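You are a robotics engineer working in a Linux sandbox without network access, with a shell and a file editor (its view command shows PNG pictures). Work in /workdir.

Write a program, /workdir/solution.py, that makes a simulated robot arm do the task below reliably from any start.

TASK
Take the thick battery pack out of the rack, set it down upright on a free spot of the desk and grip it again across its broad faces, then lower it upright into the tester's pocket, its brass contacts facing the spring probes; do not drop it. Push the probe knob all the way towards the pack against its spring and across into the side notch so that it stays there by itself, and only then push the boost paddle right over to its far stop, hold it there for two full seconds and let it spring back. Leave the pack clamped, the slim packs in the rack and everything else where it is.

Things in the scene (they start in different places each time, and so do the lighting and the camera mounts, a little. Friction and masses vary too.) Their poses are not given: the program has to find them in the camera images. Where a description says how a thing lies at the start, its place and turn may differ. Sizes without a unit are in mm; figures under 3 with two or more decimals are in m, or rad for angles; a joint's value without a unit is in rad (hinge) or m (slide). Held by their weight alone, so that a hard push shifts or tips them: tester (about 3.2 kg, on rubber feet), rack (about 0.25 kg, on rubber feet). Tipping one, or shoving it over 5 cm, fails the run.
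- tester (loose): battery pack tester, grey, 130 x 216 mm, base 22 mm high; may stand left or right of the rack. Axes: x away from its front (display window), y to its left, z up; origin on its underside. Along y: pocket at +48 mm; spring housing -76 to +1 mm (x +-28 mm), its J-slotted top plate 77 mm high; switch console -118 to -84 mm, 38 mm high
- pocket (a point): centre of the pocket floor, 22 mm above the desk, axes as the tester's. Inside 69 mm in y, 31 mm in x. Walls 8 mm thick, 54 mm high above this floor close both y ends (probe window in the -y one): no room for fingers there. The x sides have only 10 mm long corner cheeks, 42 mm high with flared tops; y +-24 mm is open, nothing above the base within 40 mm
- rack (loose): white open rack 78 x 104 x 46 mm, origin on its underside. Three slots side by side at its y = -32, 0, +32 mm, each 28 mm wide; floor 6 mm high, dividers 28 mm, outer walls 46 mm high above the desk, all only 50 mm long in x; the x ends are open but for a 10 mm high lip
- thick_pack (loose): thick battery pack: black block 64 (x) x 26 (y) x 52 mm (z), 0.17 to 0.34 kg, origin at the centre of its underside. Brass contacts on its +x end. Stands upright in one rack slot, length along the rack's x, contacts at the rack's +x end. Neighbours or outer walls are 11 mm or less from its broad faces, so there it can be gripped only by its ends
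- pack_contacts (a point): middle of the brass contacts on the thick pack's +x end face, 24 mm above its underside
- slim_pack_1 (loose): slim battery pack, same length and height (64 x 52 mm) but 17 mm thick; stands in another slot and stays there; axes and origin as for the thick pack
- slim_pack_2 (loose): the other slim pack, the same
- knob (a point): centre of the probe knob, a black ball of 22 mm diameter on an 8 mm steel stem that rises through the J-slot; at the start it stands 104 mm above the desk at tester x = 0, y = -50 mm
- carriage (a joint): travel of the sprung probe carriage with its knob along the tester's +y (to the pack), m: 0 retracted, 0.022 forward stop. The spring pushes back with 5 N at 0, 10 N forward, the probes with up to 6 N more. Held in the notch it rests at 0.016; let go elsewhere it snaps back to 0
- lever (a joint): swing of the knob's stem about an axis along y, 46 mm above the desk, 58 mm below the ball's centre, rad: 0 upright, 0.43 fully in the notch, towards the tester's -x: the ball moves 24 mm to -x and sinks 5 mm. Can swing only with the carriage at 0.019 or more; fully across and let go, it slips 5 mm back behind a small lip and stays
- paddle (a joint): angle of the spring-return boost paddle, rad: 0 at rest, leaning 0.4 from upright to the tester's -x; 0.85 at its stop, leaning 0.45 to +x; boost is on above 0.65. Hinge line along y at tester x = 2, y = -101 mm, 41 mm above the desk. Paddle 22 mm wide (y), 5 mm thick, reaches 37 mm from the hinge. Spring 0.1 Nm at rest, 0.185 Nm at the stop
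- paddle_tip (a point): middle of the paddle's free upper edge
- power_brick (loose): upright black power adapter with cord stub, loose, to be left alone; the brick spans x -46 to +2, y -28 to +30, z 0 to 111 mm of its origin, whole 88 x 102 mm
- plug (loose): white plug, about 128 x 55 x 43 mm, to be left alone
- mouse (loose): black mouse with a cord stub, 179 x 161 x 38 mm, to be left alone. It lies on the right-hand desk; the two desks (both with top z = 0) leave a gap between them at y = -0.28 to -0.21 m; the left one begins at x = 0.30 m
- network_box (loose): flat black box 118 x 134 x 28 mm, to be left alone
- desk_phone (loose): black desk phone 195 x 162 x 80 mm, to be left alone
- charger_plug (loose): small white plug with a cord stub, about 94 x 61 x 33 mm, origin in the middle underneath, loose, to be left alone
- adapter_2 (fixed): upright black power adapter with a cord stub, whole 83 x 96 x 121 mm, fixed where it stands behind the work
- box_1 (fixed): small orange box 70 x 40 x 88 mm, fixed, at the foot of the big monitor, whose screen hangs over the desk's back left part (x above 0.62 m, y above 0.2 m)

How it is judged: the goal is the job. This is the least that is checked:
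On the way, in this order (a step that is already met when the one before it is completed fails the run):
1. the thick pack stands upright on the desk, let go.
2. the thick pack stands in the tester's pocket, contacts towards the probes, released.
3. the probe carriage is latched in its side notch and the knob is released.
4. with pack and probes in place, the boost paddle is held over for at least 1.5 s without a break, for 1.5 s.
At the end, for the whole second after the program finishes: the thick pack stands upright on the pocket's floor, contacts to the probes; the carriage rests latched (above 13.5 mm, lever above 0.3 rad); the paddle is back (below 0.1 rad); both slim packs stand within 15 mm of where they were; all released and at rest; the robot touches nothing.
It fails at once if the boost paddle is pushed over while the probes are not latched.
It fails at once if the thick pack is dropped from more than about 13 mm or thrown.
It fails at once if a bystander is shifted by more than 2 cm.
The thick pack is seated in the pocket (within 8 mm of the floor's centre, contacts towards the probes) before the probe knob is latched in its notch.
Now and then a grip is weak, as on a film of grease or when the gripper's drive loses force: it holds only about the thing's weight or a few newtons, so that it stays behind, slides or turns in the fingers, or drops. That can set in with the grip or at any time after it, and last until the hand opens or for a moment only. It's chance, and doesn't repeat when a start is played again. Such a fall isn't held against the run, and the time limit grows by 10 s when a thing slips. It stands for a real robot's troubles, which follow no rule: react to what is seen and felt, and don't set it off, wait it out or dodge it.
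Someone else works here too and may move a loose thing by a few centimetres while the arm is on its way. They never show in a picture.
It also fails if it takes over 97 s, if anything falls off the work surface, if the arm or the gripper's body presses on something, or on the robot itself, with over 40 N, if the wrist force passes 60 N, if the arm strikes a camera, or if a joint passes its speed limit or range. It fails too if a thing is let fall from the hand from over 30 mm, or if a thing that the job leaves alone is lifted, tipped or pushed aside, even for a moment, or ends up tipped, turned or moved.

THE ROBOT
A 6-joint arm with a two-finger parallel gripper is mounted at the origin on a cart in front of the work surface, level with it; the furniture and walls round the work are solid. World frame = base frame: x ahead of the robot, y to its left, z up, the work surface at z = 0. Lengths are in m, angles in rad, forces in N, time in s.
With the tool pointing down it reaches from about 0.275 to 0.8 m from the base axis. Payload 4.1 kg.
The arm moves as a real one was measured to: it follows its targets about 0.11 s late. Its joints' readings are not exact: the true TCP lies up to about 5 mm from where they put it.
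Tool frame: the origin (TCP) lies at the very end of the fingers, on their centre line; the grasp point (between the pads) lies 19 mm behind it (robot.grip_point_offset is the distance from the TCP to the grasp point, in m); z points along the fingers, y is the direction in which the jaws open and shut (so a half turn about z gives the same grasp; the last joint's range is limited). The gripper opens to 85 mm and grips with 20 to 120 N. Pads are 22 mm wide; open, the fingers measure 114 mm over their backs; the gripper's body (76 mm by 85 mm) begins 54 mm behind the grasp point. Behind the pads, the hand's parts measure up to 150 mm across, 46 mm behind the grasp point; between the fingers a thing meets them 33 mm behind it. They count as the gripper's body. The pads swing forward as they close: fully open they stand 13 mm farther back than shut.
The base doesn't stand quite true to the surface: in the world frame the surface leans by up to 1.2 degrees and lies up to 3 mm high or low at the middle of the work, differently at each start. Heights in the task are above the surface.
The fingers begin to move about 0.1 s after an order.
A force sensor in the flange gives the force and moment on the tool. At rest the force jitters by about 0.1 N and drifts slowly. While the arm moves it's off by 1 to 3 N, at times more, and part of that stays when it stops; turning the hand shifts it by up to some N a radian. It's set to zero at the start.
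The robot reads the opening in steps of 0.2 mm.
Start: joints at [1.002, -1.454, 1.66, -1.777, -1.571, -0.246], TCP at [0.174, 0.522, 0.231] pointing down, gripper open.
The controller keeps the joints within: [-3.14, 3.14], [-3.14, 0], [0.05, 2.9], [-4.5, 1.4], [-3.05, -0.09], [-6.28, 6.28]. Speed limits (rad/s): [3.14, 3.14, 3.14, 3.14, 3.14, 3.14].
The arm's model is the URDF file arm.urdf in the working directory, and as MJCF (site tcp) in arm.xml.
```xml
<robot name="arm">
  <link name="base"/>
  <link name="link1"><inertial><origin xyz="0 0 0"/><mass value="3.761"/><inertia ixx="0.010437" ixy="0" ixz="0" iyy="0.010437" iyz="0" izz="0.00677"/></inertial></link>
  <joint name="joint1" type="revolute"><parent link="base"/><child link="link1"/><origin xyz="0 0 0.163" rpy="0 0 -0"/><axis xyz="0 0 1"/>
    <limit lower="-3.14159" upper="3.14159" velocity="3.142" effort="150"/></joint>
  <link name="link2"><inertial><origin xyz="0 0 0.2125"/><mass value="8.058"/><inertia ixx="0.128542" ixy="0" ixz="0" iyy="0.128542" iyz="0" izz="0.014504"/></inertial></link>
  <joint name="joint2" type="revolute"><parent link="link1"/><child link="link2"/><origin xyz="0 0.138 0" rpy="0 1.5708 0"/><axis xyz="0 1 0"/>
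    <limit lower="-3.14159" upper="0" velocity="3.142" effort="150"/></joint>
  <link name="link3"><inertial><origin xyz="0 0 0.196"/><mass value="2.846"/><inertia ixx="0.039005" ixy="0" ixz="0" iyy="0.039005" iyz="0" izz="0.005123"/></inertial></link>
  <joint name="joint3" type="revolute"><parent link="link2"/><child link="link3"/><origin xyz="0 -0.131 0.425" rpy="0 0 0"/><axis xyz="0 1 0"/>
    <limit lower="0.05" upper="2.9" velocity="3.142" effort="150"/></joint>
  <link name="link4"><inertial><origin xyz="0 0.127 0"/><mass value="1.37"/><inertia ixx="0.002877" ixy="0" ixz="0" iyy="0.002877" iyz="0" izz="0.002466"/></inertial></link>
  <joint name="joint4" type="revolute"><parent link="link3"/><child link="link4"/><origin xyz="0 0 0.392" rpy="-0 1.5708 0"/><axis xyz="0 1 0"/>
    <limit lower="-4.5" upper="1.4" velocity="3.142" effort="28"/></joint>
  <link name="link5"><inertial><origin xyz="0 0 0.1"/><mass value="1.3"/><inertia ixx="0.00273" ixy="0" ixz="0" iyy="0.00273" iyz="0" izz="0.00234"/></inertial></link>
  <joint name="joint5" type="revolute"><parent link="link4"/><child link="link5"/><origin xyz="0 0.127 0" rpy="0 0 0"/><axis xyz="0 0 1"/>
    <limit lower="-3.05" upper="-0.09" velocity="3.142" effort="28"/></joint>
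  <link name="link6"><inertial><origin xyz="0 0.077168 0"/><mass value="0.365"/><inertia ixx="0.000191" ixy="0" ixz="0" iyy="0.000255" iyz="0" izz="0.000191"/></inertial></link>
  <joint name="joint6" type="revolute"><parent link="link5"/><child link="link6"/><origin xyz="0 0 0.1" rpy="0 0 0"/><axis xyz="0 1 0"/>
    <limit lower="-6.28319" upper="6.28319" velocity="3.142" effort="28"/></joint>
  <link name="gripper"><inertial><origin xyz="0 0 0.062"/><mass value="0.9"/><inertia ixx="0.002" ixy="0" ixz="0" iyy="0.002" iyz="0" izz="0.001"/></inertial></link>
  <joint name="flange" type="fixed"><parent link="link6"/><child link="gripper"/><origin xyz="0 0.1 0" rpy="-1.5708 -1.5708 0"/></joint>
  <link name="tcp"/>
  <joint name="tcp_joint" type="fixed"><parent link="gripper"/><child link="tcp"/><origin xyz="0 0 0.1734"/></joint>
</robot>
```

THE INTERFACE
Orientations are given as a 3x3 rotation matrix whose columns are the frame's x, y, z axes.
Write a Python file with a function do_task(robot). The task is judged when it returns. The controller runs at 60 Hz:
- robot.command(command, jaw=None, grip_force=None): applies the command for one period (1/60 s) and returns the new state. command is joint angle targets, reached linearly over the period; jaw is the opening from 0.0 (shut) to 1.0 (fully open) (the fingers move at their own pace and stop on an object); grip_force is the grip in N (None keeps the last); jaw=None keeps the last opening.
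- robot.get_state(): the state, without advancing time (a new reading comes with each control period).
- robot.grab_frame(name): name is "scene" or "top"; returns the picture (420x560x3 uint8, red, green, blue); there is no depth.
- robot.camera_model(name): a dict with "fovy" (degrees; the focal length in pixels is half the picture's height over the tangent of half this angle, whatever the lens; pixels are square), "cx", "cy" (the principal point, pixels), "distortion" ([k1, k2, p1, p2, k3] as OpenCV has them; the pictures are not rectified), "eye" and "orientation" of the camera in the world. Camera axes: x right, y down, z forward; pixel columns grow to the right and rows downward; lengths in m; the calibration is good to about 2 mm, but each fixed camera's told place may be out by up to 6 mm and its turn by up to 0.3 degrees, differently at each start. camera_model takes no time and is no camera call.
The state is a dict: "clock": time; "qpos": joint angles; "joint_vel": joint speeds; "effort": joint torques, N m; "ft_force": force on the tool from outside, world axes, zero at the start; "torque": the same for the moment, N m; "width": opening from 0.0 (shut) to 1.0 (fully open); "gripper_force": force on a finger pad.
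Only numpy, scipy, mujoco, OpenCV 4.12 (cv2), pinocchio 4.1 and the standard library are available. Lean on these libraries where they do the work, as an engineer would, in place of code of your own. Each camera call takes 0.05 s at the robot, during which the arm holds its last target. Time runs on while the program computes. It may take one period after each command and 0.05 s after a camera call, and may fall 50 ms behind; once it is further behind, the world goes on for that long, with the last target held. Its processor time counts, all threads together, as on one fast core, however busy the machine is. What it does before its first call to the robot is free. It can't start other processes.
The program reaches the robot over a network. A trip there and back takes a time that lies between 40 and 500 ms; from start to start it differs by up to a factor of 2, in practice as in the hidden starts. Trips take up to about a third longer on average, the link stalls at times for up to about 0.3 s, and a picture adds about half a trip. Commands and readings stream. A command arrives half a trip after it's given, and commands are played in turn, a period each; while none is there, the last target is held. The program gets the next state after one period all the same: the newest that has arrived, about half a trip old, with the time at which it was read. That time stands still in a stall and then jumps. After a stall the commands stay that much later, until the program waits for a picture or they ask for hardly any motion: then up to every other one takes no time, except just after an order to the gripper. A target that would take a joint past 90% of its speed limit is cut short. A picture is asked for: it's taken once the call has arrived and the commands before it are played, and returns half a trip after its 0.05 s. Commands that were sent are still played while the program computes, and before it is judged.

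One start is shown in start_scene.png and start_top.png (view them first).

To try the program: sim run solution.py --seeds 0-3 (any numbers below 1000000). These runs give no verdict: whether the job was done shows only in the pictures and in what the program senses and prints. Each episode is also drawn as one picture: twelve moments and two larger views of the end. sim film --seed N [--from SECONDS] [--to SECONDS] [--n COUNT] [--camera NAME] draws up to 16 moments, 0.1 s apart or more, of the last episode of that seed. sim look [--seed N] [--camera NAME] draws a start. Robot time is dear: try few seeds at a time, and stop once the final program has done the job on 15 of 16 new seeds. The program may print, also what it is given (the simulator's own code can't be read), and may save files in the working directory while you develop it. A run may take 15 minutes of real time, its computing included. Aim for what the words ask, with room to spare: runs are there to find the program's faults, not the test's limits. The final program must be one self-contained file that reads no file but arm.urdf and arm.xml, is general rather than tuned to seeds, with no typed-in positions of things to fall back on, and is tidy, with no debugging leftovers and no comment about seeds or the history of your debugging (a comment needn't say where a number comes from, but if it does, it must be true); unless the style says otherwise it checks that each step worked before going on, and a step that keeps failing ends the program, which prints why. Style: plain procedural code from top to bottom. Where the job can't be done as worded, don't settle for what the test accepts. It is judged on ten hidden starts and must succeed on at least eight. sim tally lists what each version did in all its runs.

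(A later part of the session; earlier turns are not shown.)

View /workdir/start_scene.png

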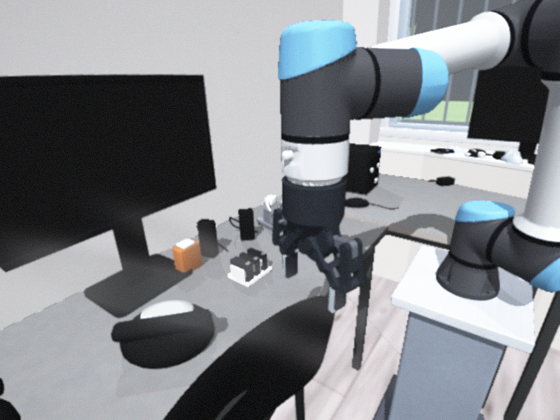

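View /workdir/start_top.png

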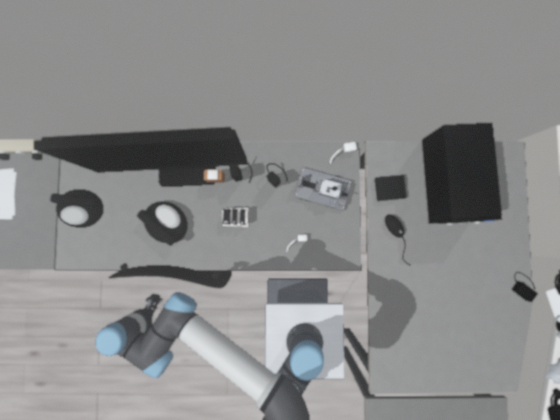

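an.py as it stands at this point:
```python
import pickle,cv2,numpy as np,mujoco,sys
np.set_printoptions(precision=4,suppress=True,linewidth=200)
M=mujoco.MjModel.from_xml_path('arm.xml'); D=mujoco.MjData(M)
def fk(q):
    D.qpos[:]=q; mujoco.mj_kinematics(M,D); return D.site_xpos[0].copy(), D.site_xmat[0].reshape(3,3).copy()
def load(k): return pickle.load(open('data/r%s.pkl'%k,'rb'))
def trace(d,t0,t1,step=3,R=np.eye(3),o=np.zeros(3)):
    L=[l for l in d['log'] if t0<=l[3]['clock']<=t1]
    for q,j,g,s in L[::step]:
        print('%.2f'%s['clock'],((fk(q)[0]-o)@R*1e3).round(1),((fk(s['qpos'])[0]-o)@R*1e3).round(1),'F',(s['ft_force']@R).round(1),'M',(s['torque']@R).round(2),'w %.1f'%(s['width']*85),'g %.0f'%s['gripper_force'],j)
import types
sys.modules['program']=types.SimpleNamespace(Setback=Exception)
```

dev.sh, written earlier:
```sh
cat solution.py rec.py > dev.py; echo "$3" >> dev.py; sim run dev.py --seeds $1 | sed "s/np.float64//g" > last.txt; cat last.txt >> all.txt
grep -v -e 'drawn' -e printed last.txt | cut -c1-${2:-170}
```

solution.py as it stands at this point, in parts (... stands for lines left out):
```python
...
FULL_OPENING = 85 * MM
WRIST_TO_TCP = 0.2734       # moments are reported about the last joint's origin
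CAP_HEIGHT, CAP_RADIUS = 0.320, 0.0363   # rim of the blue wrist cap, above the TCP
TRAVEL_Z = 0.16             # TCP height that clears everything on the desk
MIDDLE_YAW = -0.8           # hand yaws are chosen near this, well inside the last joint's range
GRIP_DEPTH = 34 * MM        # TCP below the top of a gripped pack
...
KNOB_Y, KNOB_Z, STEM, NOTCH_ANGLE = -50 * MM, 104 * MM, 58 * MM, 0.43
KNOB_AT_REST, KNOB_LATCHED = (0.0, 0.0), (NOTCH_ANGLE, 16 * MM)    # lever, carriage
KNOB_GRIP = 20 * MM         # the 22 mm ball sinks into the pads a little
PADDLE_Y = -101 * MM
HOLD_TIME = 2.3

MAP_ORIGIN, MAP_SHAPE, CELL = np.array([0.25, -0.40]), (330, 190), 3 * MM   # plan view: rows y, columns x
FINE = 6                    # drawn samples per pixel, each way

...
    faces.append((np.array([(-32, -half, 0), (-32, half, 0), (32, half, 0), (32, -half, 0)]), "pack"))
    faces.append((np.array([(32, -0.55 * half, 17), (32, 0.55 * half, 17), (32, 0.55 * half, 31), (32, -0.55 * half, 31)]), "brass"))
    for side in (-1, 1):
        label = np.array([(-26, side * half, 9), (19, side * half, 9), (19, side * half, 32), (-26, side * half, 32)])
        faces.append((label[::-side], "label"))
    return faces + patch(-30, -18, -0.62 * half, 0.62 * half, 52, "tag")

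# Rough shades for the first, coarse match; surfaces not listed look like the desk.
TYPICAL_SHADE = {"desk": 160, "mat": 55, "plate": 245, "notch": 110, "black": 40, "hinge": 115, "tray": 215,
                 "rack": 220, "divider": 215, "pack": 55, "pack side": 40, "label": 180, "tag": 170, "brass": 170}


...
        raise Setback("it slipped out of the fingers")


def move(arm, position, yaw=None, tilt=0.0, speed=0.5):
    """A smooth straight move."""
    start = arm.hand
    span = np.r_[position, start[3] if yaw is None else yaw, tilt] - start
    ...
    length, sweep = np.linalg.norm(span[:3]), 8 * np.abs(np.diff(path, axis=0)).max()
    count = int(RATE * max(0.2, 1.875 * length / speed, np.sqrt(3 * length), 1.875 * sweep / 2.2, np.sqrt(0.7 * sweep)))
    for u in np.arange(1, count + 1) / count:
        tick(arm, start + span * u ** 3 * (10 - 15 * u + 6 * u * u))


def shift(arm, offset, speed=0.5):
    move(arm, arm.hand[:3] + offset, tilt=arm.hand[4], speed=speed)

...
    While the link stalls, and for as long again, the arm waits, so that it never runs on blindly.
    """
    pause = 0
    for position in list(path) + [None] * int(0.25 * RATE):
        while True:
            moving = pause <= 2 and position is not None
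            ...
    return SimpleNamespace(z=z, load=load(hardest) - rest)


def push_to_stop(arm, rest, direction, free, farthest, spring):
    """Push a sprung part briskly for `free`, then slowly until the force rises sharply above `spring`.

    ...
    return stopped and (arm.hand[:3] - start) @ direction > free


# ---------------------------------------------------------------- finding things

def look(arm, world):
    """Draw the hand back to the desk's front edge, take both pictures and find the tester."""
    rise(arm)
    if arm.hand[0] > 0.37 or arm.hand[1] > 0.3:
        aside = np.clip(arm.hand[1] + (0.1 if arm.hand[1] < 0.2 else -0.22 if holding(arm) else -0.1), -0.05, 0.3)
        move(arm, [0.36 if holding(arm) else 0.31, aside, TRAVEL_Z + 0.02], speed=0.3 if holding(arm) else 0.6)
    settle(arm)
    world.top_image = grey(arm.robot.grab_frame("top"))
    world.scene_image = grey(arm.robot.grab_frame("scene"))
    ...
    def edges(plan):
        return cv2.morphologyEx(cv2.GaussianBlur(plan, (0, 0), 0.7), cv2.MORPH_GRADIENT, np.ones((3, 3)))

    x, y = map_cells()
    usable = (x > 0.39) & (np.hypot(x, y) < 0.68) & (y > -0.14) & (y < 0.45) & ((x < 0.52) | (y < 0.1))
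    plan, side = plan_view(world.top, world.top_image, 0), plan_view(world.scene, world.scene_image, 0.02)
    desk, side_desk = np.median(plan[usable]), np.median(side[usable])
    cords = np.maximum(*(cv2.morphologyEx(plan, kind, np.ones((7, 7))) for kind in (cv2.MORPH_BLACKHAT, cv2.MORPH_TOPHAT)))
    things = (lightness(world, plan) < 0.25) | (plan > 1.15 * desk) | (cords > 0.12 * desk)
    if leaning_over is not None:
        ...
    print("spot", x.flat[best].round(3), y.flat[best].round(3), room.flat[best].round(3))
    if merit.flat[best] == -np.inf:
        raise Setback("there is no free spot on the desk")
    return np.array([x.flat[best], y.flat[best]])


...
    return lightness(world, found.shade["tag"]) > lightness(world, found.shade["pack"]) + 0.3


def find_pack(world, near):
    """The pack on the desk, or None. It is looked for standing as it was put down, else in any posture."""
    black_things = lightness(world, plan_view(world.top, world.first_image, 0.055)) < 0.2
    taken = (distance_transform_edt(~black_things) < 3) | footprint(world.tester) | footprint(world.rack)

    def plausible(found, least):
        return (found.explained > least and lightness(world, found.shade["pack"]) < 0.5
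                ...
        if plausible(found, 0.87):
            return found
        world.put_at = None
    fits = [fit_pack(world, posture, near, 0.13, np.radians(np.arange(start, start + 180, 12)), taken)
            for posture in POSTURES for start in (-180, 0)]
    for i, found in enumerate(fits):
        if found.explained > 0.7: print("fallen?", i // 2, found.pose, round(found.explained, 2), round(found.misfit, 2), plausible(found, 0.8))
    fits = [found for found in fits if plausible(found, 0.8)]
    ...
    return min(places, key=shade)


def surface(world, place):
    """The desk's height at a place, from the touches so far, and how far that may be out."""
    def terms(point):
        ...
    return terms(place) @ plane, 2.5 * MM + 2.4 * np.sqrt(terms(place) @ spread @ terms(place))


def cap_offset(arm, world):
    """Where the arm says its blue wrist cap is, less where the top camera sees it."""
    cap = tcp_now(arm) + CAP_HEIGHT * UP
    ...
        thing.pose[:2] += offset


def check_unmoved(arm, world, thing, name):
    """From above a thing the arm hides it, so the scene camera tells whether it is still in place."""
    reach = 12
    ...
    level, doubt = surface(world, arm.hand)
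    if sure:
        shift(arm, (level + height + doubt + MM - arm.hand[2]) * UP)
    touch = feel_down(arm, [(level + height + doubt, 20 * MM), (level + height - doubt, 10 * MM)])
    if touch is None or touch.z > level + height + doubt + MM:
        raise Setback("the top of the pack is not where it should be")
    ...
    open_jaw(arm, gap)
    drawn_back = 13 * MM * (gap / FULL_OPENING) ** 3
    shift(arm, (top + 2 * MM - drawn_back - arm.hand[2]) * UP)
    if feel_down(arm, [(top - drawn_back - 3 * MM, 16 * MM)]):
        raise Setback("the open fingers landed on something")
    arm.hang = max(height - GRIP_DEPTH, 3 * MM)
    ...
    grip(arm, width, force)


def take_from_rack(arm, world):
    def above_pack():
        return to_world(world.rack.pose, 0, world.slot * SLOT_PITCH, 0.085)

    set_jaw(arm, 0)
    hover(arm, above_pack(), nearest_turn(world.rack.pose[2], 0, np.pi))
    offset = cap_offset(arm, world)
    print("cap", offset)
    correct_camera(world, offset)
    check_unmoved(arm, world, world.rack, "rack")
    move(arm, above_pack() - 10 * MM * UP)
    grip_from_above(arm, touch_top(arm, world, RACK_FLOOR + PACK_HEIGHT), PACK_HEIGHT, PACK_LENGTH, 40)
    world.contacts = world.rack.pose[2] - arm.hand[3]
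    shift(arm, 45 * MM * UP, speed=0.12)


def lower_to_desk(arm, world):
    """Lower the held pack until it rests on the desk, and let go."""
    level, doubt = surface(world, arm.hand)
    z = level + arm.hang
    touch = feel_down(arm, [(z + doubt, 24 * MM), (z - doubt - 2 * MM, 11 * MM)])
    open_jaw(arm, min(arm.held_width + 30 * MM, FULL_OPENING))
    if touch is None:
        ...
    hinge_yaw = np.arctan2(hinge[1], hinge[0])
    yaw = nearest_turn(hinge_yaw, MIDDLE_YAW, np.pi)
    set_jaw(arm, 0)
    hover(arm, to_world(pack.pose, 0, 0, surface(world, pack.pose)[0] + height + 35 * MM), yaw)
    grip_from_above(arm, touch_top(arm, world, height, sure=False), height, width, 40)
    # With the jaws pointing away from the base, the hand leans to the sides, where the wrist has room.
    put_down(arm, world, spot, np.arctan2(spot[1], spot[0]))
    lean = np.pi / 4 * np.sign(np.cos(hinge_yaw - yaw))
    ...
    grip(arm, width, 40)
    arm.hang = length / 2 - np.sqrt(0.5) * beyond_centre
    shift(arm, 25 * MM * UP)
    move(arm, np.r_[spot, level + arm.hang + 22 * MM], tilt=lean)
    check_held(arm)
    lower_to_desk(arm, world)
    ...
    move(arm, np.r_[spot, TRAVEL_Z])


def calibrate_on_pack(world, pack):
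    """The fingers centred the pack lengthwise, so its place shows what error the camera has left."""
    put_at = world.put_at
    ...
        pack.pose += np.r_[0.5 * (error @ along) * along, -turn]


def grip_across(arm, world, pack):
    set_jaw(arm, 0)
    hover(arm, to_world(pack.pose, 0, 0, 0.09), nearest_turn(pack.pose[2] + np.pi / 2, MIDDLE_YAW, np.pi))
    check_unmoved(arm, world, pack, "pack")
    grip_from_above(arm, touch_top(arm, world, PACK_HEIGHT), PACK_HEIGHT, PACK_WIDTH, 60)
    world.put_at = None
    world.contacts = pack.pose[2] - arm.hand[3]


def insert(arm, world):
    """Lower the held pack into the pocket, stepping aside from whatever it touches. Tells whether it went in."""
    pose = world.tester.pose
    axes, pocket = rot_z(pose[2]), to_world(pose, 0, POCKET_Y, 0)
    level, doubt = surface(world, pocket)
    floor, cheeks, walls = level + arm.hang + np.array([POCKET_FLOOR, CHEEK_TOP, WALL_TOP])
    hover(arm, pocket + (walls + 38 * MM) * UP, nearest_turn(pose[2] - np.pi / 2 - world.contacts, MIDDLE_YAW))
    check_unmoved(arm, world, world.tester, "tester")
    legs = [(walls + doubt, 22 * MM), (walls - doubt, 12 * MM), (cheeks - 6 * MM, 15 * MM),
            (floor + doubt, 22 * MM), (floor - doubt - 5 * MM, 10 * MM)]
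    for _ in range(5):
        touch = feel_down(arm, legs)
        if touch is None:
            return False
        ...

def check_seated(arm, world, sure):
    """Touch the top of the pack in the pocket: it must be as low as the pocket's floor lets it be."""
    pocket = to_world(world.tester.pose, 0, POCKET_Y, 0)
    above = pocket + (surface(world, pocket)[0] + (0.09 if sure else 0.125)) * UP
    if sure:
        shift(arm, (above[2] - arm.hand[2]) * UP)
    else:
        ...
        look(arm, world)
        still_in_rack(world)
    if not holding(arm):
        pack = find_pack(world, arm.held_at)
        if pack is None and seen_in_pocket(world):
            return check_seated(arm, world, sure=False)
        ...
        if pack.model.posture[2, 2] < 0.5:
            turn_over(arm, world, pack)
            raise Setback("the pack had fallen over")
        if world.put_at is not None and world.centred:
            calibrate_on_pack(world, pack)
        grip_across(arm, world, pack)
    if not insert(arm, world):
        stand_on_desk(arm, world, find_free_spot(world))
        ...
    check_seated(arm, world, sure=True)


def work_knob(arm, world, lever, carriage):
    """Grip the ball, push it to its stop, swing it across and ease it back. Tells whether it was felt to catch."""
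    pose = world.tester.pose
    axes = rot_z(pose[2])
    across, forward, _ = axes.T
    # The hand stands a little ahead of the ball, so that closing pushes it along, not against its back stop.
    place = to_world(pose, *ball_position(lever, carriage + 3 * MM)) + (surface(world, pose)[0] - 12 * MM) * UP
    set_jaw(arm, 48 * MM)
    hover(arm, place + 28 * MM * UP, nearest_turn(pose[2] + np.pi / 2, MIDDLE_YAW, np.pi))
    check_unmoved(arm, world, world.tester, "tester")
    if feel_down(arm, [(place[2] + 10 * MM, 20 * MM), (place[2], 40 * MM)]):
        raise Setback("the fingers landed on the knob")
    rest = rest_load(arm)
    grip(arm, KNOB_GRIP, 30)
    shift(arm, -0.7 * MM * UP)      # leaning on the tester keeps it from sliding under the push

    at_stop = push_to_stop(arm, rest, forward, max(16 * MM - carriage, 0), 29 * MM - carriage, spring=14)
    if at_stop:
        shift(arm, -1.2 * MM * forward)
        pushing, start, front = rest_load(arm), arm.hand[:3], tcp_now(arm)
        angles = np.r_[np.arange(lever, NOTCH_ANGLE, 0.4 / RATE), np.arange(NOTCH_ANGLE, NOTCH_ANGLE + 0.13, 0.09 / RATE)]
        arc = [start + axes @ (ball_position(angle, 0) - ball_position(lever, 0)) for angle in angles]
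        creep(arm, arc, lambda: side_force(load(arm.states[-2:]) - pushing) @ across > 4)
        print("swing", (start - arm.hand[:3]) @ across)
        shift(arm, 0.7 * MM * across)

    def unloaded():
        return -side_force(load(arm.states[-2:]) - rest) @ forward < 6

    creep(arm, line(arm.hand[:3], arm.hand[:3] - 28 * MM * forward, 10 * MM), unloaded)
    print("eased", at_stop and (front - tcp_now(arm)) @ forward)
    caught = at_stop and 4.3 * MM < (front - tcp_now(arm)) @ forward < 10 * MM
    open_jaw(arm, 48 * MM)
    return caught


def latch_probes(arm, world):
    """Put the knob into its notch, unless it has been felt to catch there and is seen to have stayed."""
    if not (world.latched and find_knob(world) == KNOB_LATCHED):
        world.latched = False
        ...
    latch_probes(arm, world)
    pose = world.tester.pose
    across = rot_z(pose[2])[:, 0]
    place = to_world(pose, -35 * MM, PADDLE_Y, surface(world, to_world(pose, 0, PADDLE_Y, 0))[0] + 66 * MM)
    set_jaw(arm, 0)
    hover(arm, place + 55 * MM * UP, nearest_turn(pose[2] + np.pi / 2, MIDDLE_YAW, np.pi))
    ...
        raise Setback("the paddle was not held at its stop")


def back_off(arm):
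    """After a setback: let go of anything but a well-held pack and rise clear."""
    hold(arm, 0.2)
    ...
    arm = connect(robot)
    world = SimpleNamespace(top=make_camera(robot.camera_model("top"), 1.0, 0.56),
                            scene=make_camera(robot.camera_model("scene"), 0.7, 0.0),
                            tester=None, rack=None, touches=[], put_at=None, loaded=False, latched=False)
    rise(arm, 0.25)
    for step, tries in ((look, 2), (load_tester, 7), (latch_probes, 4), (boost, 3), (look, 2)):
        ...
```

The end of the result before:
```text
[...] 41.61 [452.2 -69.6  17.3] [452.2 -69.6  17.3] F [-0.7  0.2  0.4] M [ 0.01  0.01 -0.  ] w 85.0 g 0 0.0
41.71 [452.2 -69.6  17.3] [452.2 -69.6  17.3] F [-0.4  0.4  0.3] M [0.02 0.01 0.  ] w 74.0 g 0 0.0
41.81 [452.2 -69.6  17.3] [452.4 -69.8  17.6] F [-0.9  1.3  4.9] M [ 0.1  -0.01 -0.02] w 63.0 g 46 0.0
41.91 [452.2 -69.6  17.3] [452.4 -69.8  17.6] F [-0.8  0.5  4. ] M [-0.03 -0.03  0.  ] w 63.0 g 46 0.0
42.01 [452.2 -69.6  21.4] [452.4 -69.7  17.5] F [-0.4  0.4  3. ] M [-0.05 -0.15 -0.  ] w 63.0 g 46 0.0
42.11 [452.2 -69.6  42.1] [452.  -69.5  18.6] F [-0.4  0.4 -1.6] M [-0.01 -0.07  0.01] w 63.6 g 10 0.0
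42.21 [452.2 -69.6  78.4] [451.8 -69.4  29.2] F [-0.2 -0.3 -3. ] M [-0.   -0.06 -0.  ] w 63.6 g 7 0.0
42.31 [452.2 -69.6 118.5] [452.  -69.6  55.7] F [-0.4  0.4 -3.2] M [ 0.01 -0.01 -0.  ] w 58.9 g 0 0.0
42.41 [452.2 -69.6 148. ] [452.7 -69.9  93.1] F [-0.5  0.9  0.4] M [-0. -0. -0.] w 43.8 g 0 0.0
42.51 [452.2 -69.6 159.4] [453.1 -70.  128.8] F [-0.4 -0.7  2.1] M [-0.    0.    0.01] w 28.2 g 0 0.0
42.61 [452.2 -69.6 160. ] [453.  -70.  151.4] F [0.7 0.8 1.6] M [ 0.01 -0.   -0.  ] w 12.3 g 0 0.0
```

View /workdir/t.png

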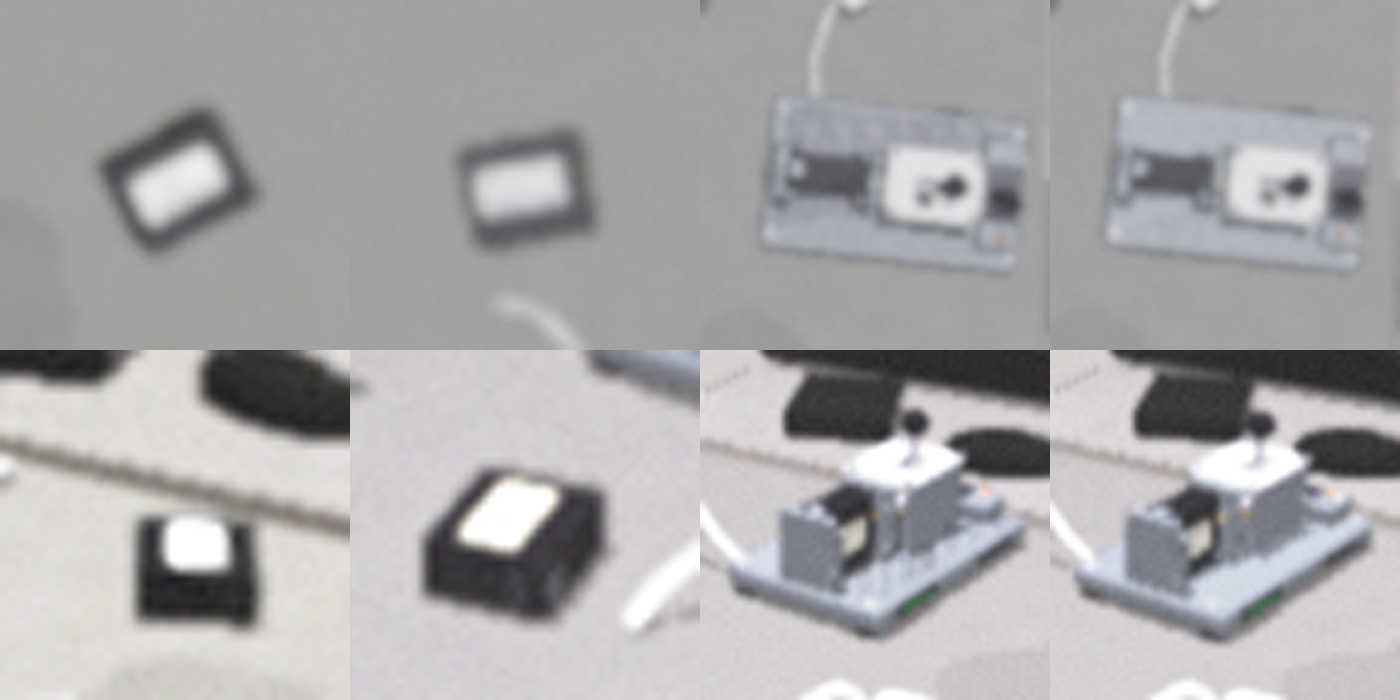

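```bash
cd /workdir; cat > t11.py <<'E'
import solution as S, itertools
from an import *
from types import SimpleNamespace as NS
S.print=lambda *a:None
def faces(g):
    def pf(half=13):
        f=[x for x in OLD(half) if x[1]!='label']
        for side in(-1,1):
            for x0,x1,z0,z1,n in[(g[0],g[1],g[2],g[3],'label')]+([(-22,16,g[4]-1,g[4]+1,'ink'),(-22,0,g[4]-9,g[4]-7,'ink')] if g[4] else []):
                f.append((np.array([(x0,side*half,z0),(x1,side*half,z0),(x1,side*half,z1),(x0,side*half,z1)])[::-side],n))
        return f
    return pf
OLD=S.pack_faces; S.TYPICAL_SHADE['ink']=140; S.TYPICAL_SHADE['label']=200
cases=[]
for k,t,off,pose in((83467,13.3,[.0041,-.0031],[.4787,.1528,-1.3448]),(18891,14.3,[-.0013,-.0032],[.396,-.135,-1.09]),(18891,63.5,[-.0013,-.0032],[.3935,-.1219,-.3255])):
    d=load(k); w=NS(top=S.make_camera(d['cams']['top'],1.,.56),scene=S.make_camera(d['cams']['scene'],.7,0)); w.top.eye[:2]+=off
    w.top_image,w.scene_image=[S.grey(min([x for x in d['shots'] if x[0]==n],key=lambda x:abs(x[2]['clock']-t))[1]) for n in('top','scene')]; cases.append((w,np.array(pose)))
for g in[(-26,19,9,32,0),(-26,20,11,37,0),(-26,20,11,37,30),(-26,20,11,36,30),(-26,20,12,38,31),(-26,20,10,36,30),(-27,21,11,37,30),(-25,19,11,37,30)]:
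    S.pack_faces=faces(g); out=[]
    for w,pose in cases:
        fits=[S.fit(w.top,w.top_image,S.resting_pack_model(S.POSTURES[p]),pose+[0,0,t],margin=3) for p in(1,2) for t in(0,np.pi)]
        S.print=lambda *a:out.append(str(a[1])+str(a[2])); S.second_opinion(w,fits)
    print(g,*out)
E
python t11.py
```

```text
(-26, 19, 9, 32, 0) [0.43 1.13 0.9  0.74][0.5  0.79 0.81 0.48] [0.69 0.78 0.65 0.84][0.64 0.66 0.64 0.68] [1.   0.74 0.47 1.17][0.77 0.62 0.6  0.8 ]
(-26, 20, 11, 37, 0) [0.14 0.87 0.54 0.52][0.39 0.6  0.6  0.41] [0.36 0.43 0.29 0.46][0.53 0.58 0.55 0.57] [0.6  0.57 0.24 0.95][0.63 0.6  0.58 0.67]
(-26, 20, 11, 37, 30) [0.13 0.88 0.55 0.52][0.39 0.58 0.6  0.41] [0.36 0.44 0.29 0.47][0.52 0.58 0.54 0.56] [0.62 0.56 0.23 0.94][0.64 0.59 0.55 0.67]
(-26, 20, 11, 36, 30) [0.14 0.9  0.6  0.53][0.38 0.62 0.63 0.41] [0.4  0.5  0.34 0.53][0.53 0.6  0.56 0.59] [0.69 0.55 0.21 0.95][0.66 0.6  0.55 0.69]
(-26, 20, 12, 38, 31) [0.18 0.78 0.43 0.56][0.44 0.55 0.55 0.45] [0.27 0.42 0.23 0.39][0.48 0.54 0.5  0.53] [0.51 0.63 0.29 0.84][0.6  0.59 0.56 0.66]
(-26, 20, 10, 36, 30) [0.17 0.94 0.67 0.54][0.37 0.65 0.65 0.39] [0.45 0.54 0.39 0.57][0.56 0.61 0.58 0.6 ] [0.76 0.55 0.22 0.98][0.67 0.58 0.53 0.69]
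(-27, 21, 11, 37, 30) [0.12 0.87 0.55 0.51][0.35 0.59 0.58 0.41] [0.36 0.45 0.3  0.49][0.49 0.55 0.52 0.54] [0.61 0.56 0.21 0.94][0.62 0.59 0.53 0.65]
(-25, 19, 11, 37, 30) [0.21 0.86 0.59 0.52][0.42 0.6  0.62 0.43] [0.38 0.46 0.33 0.51][0.55 0.6  0.57 0.59] [0.66 0.55 0.28 0.91][0.66 0.6  0.56 0.7 ]
```

```bash
cd /workdir; cp solution.py v2.py; python - <<'E'
s=open('solution.py').read()
def rep(a,b):
    global s
    assert s.count(a)==1,(s.count(a),a)
    s=s.replace(a,b)
def between(a,b,new):
    global s
    i=s.index(a); j=s.index(b,i) if b else len(s)
    s=s[:i]+new+s[j:]
rep("[(-26, side * half, 9), (19, side * half, 9), (19, side * half, 32), (-26, side * half, 32)]","[(x, side * half, z) for x, z in ((-27, 11), (21, 11), (21, 37), (-27, 37))]")
rep('"label": 180','"label": 195')
rep("from types import","from itertools import chain\nfrom types import")
rep("TRAVEL_Z = ","FEEL_SPEED, TOUCH_SPEED = 17 * MM, 10 * MM      # where a touch is possible, and where it is expected\nTRAVEL_Z = ")
# moves that can be cut short
rep('''def move(arm, position, yaw=None, tilt=0.0, speed=0.5):
    """A smooth straight move."""''','''def move(arm, position, yaw=None, tilt=0.0, speed=0.5, stop=None):
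    """A smooth straight move, cut short if stop() holds."""''')
rep('''        tick(arm, start + span * u ** 3 * (10 - 15 * u + 6 * u * u))
''','''        tick(arm, start + span * u ** 3 * (10 - 15 * u + 6 * u * u))
        if stop and stop():
            return
''')
rep("in list(path) + [None] * int(0.25 * RATE):","in chain(path, [None] * int(0.2 * RATE)):")
between('def push_to_stop','# ---------------------------------------------------------------- finding things','''def leaning(arm, rest, path, force):
    """The same path, raised or lowered as it goes so that the hand presses down with about `force`."""
    sunk = 0.0
    for position in path:
        pressing = (load(arm.states[-3:]) - rest)[2]
        sunk = np.clip(sunk + 0.2 * MM / RATE * (force - pressing), -2 * MM, 4 * MM)
        yield position - sunk * UP


def resistance(states, rest, direction):
    change = load(states) - rest
    return -(side_force(change) + change[2] * UP) @ direction


def push_to_stop(arm, rest, path, direction, spring):
    """Follow a path until the force against `direction` rises sharply above `spring`. Tells whether it did."""
    def at_stop():
        now, earlier = arm.states[-3:], arm.states[-13:-10]
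        gone = (tcp_pose(now[1]["qpos"])[0] - tcp_pose(earlier[1]["qpos"])[0]) @ direction
        force = resistance(now, rest, direction)
        return force > spring + 10 or force > max(spring, resistance(earlier, rest, direction)) + 0.6 + gone / MM

    return creep(arm, path, at_stop)


def lift(arm):
    """Lift the gripped pack to travel height; should the pads go slack on the way, put it back."""
    def slack():
        return arm.states[-1]["gripper_force"] < 0.5 * arm.force

    start = arm.hand[:3]
    move(arm, start + 30 * MM * UP, speed=0.11, stop=slack)
    if not slack():
        move(arm, np.r_[start[:2], TRAVEL_Z], speed=0.4, stop=slack)
    hold(arm, 0.05)
    if slack():
        hold(arm, 0.15)
        check_held(arm)
        move(arm, np.r_[start[:2], min(arm.hand[2], start[2] + GRIP_DEPTH + 5 * MM)])
        feel_down(arm, [(start[2], FEEL_SPEED)])
        open_jaw(arm, min(arm.held_width + 30 * MM, FULL_OPENING))
        raise Setback("the grip went weak")


''')
rep('''    if arm.hand[0] > 0.37 or arm.hand[1] > 0.3:
        aside = np.clip(arm.hand[1] + (0.1 if arm.hand[1] < 0.2 else -0.22 if holding(arm) else -0.1), -0.05, 0.3)
        move(arm, [0.36 if holding(arm) else 0.31, aside, TRAVEL_Z + 0.02], speed=0.3 if holding(arm) else 0.6)
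''','''    aside = np.clip(arm.hand[1] + (0.1 if arm.hand[1] < 0.2 else -0.22 if holding(arm) else -0.1), -0.05, 0.3)
    move(arm, [0.36 if holding(arm) else 0.31, aside, TRAVEL_Z + 0.02], speed=0.35 if holding(arm) else 0.6)
''')
rep("def find_pack(world, near):","def find_pack(arm, world):")
rep('''    taken = (distance_transform_edt(~black_things) < 3) | footprint(world.tester) | footprint(world.rack)
''','''    x, y = map_cells()
    hand = unproject(world.top, project(world.top, arm.hand[:3] + 0.08 * UP), 0.055)[0]
    taken = (distance_transform_edt(~black_things) < 3) | footprint(world.tester) | footprint(world.rack)
    taken |= (x < 0.31) | (np.hypot(x - hand[0], y - hand[1]) < 0.09)
''')
rep('''    fits = [fit_pack(world, posture, near, 0.13, np.radians(np.arange(start, start + 180, 12)), taken)
            for posture in POSTURES for start in (-180, 0)]
''','''    fits = []
    for posture in POSTURES:
        found = fit_pack(world, posture, arm.held_at, 0.13, np.radians(np.arange(-180, 180, 12)), taken)
        fits += [found, fit_pack(world, posture, found.pose, 0.025, [found.pose[2] + np.pi], taken)]
''')
rep("find_pack(world, arm.held_at)","find_pack(arm, world)")

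between('def cap_offset','def check_unmoved','''def sight_cap(arm, world):
    """Compare where the arm says its blue wrist cap is with where the top camera sees it."""
    cap = tcp_now(arm) + CAP_HEIGHT * UP
    corner = np.int32(project(world.top, cap)[0]) - 26
    crop = arm.robot.grab_frame("top")[corner[1]:corner[1] + 53, corner[0]:corner[0] + 53].astype(np.float32)
    blue = cv2.resize(crop[..., 2] - crop[..., 0], None, fx=4, fy=4, interpolation=cv2.INTER_CUBIC)
    inside, outside = np.median(blue[90:122, 90:122]), np.percentile(blue, 30)
    if inside - outside < 10:
        raise Setback("the wrist cap is not to be seen")
    outlines = cv2.findContours(np.uint8(blue > (inside + outside) / 2), cv2.RETR_EXTERNAL, cv2.CHAIN_APPROX_NONE)[0]
    outline = max(outlines, key=lambda c: cv2.pointPolygonTest(c, (106, 106), True))
    rim = unproject(world.top, (outline + 0.5) / 4 - 0.5 + corner, cap[2])[:, :2]
    # On the side nearer the camera the cap's blue flank shows as well, so that side is left out.
    rim = rim[(rim - rim.mean(0)) @ (cap - world.top.eye)[:2] > -0.04 * CAP_RADIUS]
    seen = least_squares(lambda c: np.linalg.norm(rim - c, axis=1) - CAP_RADIUS, cap[:2], loss="soft_l1", f_scale=MM / 2).x
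    print("cap", cap[:2], (cap[:2] - seen) / MM, round(inside - outside))
    world.sightings += list(zip(offset_terms(seen, at_cap=True), cap[:2] - seen))


def offset_terms(place, at_cap=False):
    """How the x and y offsets from camera to arm depend on unknowns of unit spread.

    These are a shift, a turn, a stretch, and a lean between the desk and the height of the cap.
    """
    x, y = 0.005 * (place[:2] - WORK_MIDDLE)
    lean = 1.5 * MM * at_cap
    return np.array([[8 * MM, 0, -y, x, lean, 0], [0, 8 * MM, x, y, 0, lean]])


def estimate(observations, size, noise):
    """The likeliest values of unknowns of unit spread, and their covariance, from (terms, value) pairs."""
    terms = np.reshape([terms for terms, _ in observations], (-1, size)) / noise
    spread = np.linalg.inv(np.eye(size) + terms.T @ terms)
    return spread @ terms.T @ np.array([value for _, value in observations]) / noise, spread


def surface(world, place):
    """The desk's height at a place, from the touches so far, and how far that may be out."""
    def terms(point):
        return np.r_[3.5 * MM, 0.01 * (point[:2] - WORK_MIDDLE)]

    plane, spread = estimate([(terms(point), point[2]) for point in world.touches], 3, MM)
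    return terms(place) @ plane, 2.5 * MM + 2.4 * np.sqrt(terms(place) @ spread @ terms(place))


def levelled(world, seen):
    """A place found on the plane z = 0, moved along its ray on to the desk as it really lies."""
    level = surface(world, seen)[0]
    return np.r_[seen[:2] + (world.top.eye - seen)[:2] * level / world.top.eye[2], seen[2] + level]


def for_arm(world, pose, x=0.0, y=0.0, z=0.0):
    """Where the arm has to go for a point on a thing that the top camera sees at `pose`."""
    point = levelled(world, to_world(pose, x, y, z))
    return point + np.r_[offset_terms(point) @ estimate(world.sightings, 6, 1.2 * MM)[0], 0]


''')
i=s.index('def surface'); j=s.index('def sight_cap'); s=s[:i]+s[j:]
rep("MAP_ORIGIN, MAP_SHAPE","WORK_MIDDLE = np.array([0.5, 0.13])     # about which the errors of camera and desk are reckoned\nMAP_ORIGIN, MAP_SHAPE")
rep("(level + height + doubt, 20 * MM), (level + height - doubt, 10 * MM)","(level + height + doubt, FEEL_SPEED), (level + height - doubt, TOUCH_SPEED)")
rep("3 * MM, 16 * MM)]","3 * MM, FEEL_SPEED)]")
between('def take_from_rack','def lower_to_desk','''def take_from_rack(arm, world):
    def above_pack(z):
        return for_arm(world, world.rack.pose, 0, world.slot * SLOT_PITCH, z)

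    set_jaw(arm, 0)
    hover(arm, above_pack(0.085), nearest_turn(world.rack.pose[2], 0, np.pi))
    sight_cap(arm, world)
    check_unmoved(arm, world, world.rack, "rack")
    move(arm, above_pack(0.073))
    grip_from_above(arm, touch_top(arm, world, RACK_FLOOR + PACK_HEIGHT), PACK_HEIGHT, PACK_LENGTH, 40)
    world.contacts = world.rack.pose[2] - arm.hand[3]
    lift(arm)


''')
rep("[(z + doubt, 24 * MM), (z - doubt - 2 * MM, 11 * MM)]","[(z + doubt, FEEL_SPEED), (z - doubt - 2 * MM, TOUCH_SPEED)]")
rep("return np.array([x.flat[best], y.flat[best]])","return for_arm(world, [x.flat[best], y.flat[best], 0])[:2]")
rep('''    hover(arm, to_world(pack.pose, 0, 0, surface(world, pack.pose)[0] + height + 35 * MM), yaw)
    grip_from_above(arm, touch_top(arm, world, height, sure=False), height, width, 40)
''','''    hover(arm, for_arm(world, pack.pose, z=height + 32 * MM), yaw)
    grip_from_above(arm, touch_top(arm, world, height, sure=False), height, width, 40)
    lift(arm)
''')
rep("level + arm.hang + 22 * MM], tilt=lean)","level + arm.hang + 16 * MM], tilt=lean)")
between('def calibrate_on_pack','def insert','''def grip_across(arm, world, pack):
    set_jaw(arm, 0)
    hover(arm, for_arm(world, pack.pose, z=0.075), nearest_turn(pack.pose[2] + np.pi / 2, MIDDLE_YAW, np.pi))
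    sight_cap(arm, world)
    check_unmoved(arm, world, pack, "pack")
    place, facing = for_arm(world, pack.pose)[:2], pack.pose[2]
    put_at, world.put_at = world.put_at, None
    if put_at is not None and world.centred: print("pack error", (put_at[:2] - place) @ rot_z(put_at[2])[:2, :2], facing - put_at[2])
    if put_at is not None and world.centred and np.linalg.norm(put_at[:2] - place) < 8 * MM and abs(facing - put_at[2]) < 0.08:
        # It stands where the fingers left it, centred lengthwise: one more tie between camera and arm.
        facing, along = put_at[2], rot_z(put_at[2])[:2, 0]
        seen = levelled(world, to_world(pack.pose, 0, 0, 0))
        world.sightings.append((along @ offset_terms(seen), along @ (put_at - seen)[:2]))
        place += along * (along @ (put_at[:2] - place))
    move(arm, np.r_[place, arm.hand[2] - 10 * MM], nearest_turn(facing + np.pi / 2, arm.hand[3], np.pi))
    grip_from_above(arm, touch_top(arm, world, PACK_HEIGHT), PACK_HEIGHT, PACK_WIDTH, 60)
    world.contacts = facing - arm.hand[3]
    lift(arm)


''')
between('''    axes, pocket = rot_z''','''    for _ in range(5)''','''    axes = rot_z(pose[2])
    level, doubt = surface(world, to_world(pose, 0, POCKET_Y, 0))
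    floor, cheeks, walls = level + arm.hang + np.array([POCKET_FLOOR, CHEEK_TOP, WALL_TOP])
    clear = arm.hang + WALL_TOP + GRIP_DEPTH
    hover(arm, for_arm(world, pose, 0, POCKET_Y, clear + 4 * MM), nearest_turn(pose[2] - np.pi / 2 - world.contacts, MIDDLE_YAW))
    sight_cap(arm, world)
    check_unmoved(arm, world, world.tester, "tester")
    move(arm, for_arm(world, pose, 0, POCKET_Y, clear - 6 * MM))
    legs = [(walls + doubt, FEEL_SPEED), (walls - doubt, 12 * MM), (floor + doubt, FEEL_SPEED), (floor - doubt - 5 * MM, TOUCH_SPEED)]
''')
rep('''    pocket = to_world(world.tester.pose, 0, POCKET_Y, 0)
    above = pocket + (surface(world, pocket)[0] + (0.09 if sure else 0.125)) * UP
''','''    above = for_arm(world, world.tester.pose, 0, POCKET_Y, 0.09 if sure else 0.125)
''')
rep('''        if world.put_at is not None and world.centred:
            calibrate_on_pack(world, pack)
''','')
between('def work_knob','def latch_probes','''def work_knob(arm, world, lever, carriage):
    """Grip the ball, push it to its stop, swing it across and ease it back. Tells whether it was felt to catch."""
    pose = world.tester.pose
    axes = rot_z(pose[2])
    across, forward, _ = axes.T
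    # The hand stands a little ahead of the ball, so that closing pushes it along, not against its back stop.
    place = for_arm(world, pose, *ball_position(lever, carriage + 3 * MM)) - 11 * MM * UP
    set_jaw(arm, 48 * MM)
    hover(arm, place + 28 * MM * UP, nearest_turn(pose[2] + np.pi / 2, MIDDLE_YAW, np.pi))
    check_unmoved(arm, world, world.tester, "tester")
    if feel_down(arm, [(place[2] + 8 * MM, FEEL_SPEED), (place[2], 40 * MM)]):
        raise Setback("the fingers landed on the knob")
    rest = rest_load(arm)
    grip(arm, KNOB_GRIP, 50)

    # The spring is about as strong as the tester's hold on the desk, so the hand leans on the tester meanwhile.
    near_stop = place + max(16 * MM - carriage, 0) * forward
    path = line(place, near_stop, 20 * MM) + line(near_stop, place + (28 * MM - carriage) * forward, 4 * MM)
    stopped = push_to_stop(arm, rest, leaning(arm, rest, path, LEAN), forward, spring=14)
    print("knob stop", stopped, (arm.hand[:3] - place) @ forward, resistance(arm.states[-3:], rest, forward), (load(arm.states[-3:]) - rest)[2])
    front = tcp_now(arm)
    if (arm.hand[:3] - near_stop) @ forward > 0:
        shift(arm, -1.2 * MM * forward)
        pushing, start = rest_load(arm), arm.hand[:3]
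        angles = np.r_[np.arange(lever, NOTCH_ANGLE, 0.4 / RATE), np.arange(NOTCH_ANGLE, NOTCH_ANGLE + 0.13, 0.09 / RATE)]
        arc = [start + axes @ (ball_position(angle, 0) - ball_position(lever, 0)) for angle in angles]
        creep(arm, leaning(arm, rest, arc, 0.7 * LEAN), lambda: resistance(arm.states[-2:], pushing, -across) > 3.5)
        print("swing", (start - arm.hand[:3]) @ across)
        shift(arm, 0.5 * MM * across)
    back = line(arm.hand[:3], arm.hand[:3] - 28 * MM * forward, 10 * MM)
    creep(arm, leaning(arm, rest, back, 0.3 * LEAN), lambda: resistance(arm.states[-2:], rest, forward) < 6)
    eased = (front - tcp_now(arm)) @ forward
    print("eased", eased)
    open_jaw(arm, 48 * MM)
    return 4.5 * MM < eased < 11 * MM


''')
rep("HOLD_TIME = 2.3","HOLD_TIME = 2.3\nLEAN = 20                   # N, pressing the tester on to the desk while its knob is pushed")
between('''    place = to_world(pose, -35''','def back_off','''    place = for_arm(world, pose, -34 * MM, PADDLE_Y, 69 * MM)
    set_jaw(arm, 0)
    hover(arm, place + 55 * MM * UP, nearest_turn(pose[2] + np.pi / 2, MIDDLE_YAW, np.pi))
    check_unmoved(arm, world, world.tester, "tester")
    move(arm, place + 13 * MM * UP)
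    if feel_down(arm, [(place[2], FEEL_SPEED)]):
        raise Setback("the fingers landed on the paddle")
    rest = rest_load(arm)

    # Past upright the fingers follow the paddle downwards, which presses the tester to the desk instead of turning it.
    upright = place + 26 * MM * across - MM * UP
    slope, face = (np.cos(angle) * across - np.sin(angle) * UP for angle in (0.65, PADDLE_LEAN))
    at_stop = not creep(arm, line(place, upright, 25 * MM), lambda: resistance(arm.states[-2:], rest, across) > 14)
    at_stop = at_stop and push_to_stop(arm, rest, line(upright, upright + 16 * MM * slope, 4 * MM), face, spring=7)
    first = len(arm.states)
    print("paddle stop", at_stop, (arm.hand[:3] - upright) @ slope, resistance(arm.states[-3:], rest, face))
    hold(arm, HOLD_TIME)
    forces = [resistance([state], rest, face) for state in arm.states[first:]]
    print("hold", min(forces), max(forces))
    move(arm, place, speed=0.08)
    if not at_stop or min(forces) < 6:
        raise Setback("the paddle was not held at its stop")


''')
rep("PADDLE_Y = -101 * MM","PADDLE_Y, PADDLE_LEAN = -101 * MM, 0.45")
rep("touches=[],","touches=[], sightings=[],")
open('solution.py','w').write(s)
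E
sed -i "s/S.cap_offset(.*$/0)/" offline.py; sh dev.sh 6,7 150 | grep -v -e 'in rack' -e opinions
```

```text
seed 6: ran (64.05 s, 0.56 s of it while the program computed)
  peaks (forces smoothed over 0.04 s; joint_speed as a share of its limit): {'wrist_N': 27.4, 'joint_speed': 0.68}
      1.7 tester [ 0.4847 -0.0973 -0.0831] 0.86 0.67
      1.9 rack [ 0.4696  0.3656 -0.3038] 1 0.97
      2.0 spot 0.511 0.101 0.105
      3.6 cap [0.4789 0.3959] [ 4.0522 -3.0855] 50
      3.8 unmoved? rack 0.86 [0 0]
      5.5 touch 0.0655 [-3.5479 -2.0598 14.1438 -0.4939  1.0103 -0.0069]
     14.8 touch 0.0236 [-2.9223  0.3228 19.3326 -0.4177  1.1597 -0.0689]
     17.4 tester [ 0.4847 -0.0974 -0.0824] 0.87 0.66
     17.4 pack [ 0.5124  0.1012 -1.7944] 0.97 0.31 {'desk': 162, 'brass': 168, 'label': 153, 'pack': 86, 'pack side': 63, 'tag': 171}
     20.0 cap [0.5159 0.0983] [-0.2276 -1.4603] 42
     20.2 unmoved? pack 0.9 [0 0]
     20.2 pack error [-0.0011 -0.0025] -0.023577850533313294
     22.1 touch 0.057 [-4.3611  0.0048 18.4767 -0.0596  1.2548 -0.0014]
     27.7 cap [ 0.4888 -0.0495] [-1.0593  0.0913] 43
     27.8 unmoved? tester 0.7 [0 0]
     34.1 touch 0.0451 [-4.6814  1.3105 23.2093  0.5625  1.5601 -0.0236]
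     36.8 touch 0.079 [-4.8403  2.1752 18.9917  0.5696  1.3619  0.0002]
     37.0 knob [109, 173, 193]
     39.0 unmoved? tester 0.57 [0 0]
     44.0 knob stop True 0.02388950276243093 17.601936995426126 19.3619848258053
     47.3 swing 0.030759643286764154
     48.6 eased 0.007428383690695512
     50.8 tester [ 0.4848 -0.0976 -0.0805] 0.87 0.65
     50.8 knob [204, 142, 92]
     50.8 knob [204, 142, 92]
     52.3 unmoved? tester 0.94 [0 0]
     57.6 paddle stop True 0.009294605809128638 8.870256019815072
     59.9 hold 10.563816233288515 18.40767431654692
     62.6 tester [ 0.4847 -0.0976 -0.0816] 0.88 0.64
     62.6 knob [204, 143, 92]
     62.6 Done.
    data/r83467.pkl
seed 7: ran (64.87 s, 0.51 s of it while the program computed)
  peaks (forces smoothed over 0.04 s; joint_speed as a share of its limit): {'wrist_N': 30.55, 'joint_speed': 0.69}
      1.6 tester [ 0.4542  0.2104 -0.1976] 0.89 0.66
      1.8 rack [ 0.5676 -0.1603  0.0089] 0 0.93
      1.9 spot 0.412 -0.082 0.106
      4.3 cap [ 0.5674 -0.1601] [-1.3673 -3.2327] 57
      4.5 unmoved? rack 0.55 [0 0]
      6.9 touch 0.0581 [-3.8275  2.0696 13.8536  0.56    1.1047  0.0092]
     16.0 touch 0.0177 [-4.8402  1.9738 22.7561  1.2294  1.3502  0.1314]
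     18.1 tester [ 0.4542  0.2104 -0.1983] 0.89 0.66
     18.2 pack [ 0.4157 -0.0807 -1.7934] 0.98 0.2 {'desk': 164, 'brass': 172, 'label': 192, 'pack': 79, 'pack side': 21, 'tag': 173}
     20.6 cap [ 0.4143 -0.0836] [-0.795  -1.9818] 57
     20.7 unmoved? pack 0.86 [0 0]
     20.7 pack error [-0.0005 -0.0028] -0.022621982681841457
     22.7 touch 0.0506 [-3.0092  3.2832 21.3336  1.0287  0.8855 -0.005 ]
     29.2 cap [0.4632 0.2555] [ 1.806  -1.6347] 55
     29.3 unmoved? tester 0.65 [0 0]
     32.9 touch 0.0832 [-4.6518 -1.6051 17.3235 -0.4376  1.2158 -0.0174]
     32.9 aside [-0.0017 -0.001   0.    ] [-4.2445 -2.4899 17.3235] [-0.6685  1.1058 -0.0174]
     33.3 unmoved? tester 0.53 [0 0]
     36.7 touch 0.0455 [-4.7876 -1.4823 17.512  -0.387   1.1018 -0.0065]
     39.1 touch 0.0795 [-3.7373 -2.4982 14.8343 -0.5967  1.068   0.0047]
     39.3 knob [108, 186, 213]
     41.2 unmoved? tester 0.61 [0 0]
     45.8 knob stop True 0.021370165745856342 18.097056906352325 20.58908440341455
     49.1 swing 0.030759643286764126
     50.2 eased 0.00723607788693093
     52.2 tester [ 0.4532  0.2101 -0.178 ] 0.79 0.98
     52.2 knob [200, 156, 82]
     52.2 knob [200, 156, 82]
     53.7 unmoved? tester 0.87 [0 0]
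     58.7 paddle stop True 0.008033195020746892 8.724169045739817
     61.0 hold 10.556972181671352 17.92251007817363
     63.4 tester [ 0.453   0.2101 -0.1754] 0.79 0.98
     63.5 knob [201, 156, 81]
     63.5 Done.
    data/r18891.pkl
2 run
```

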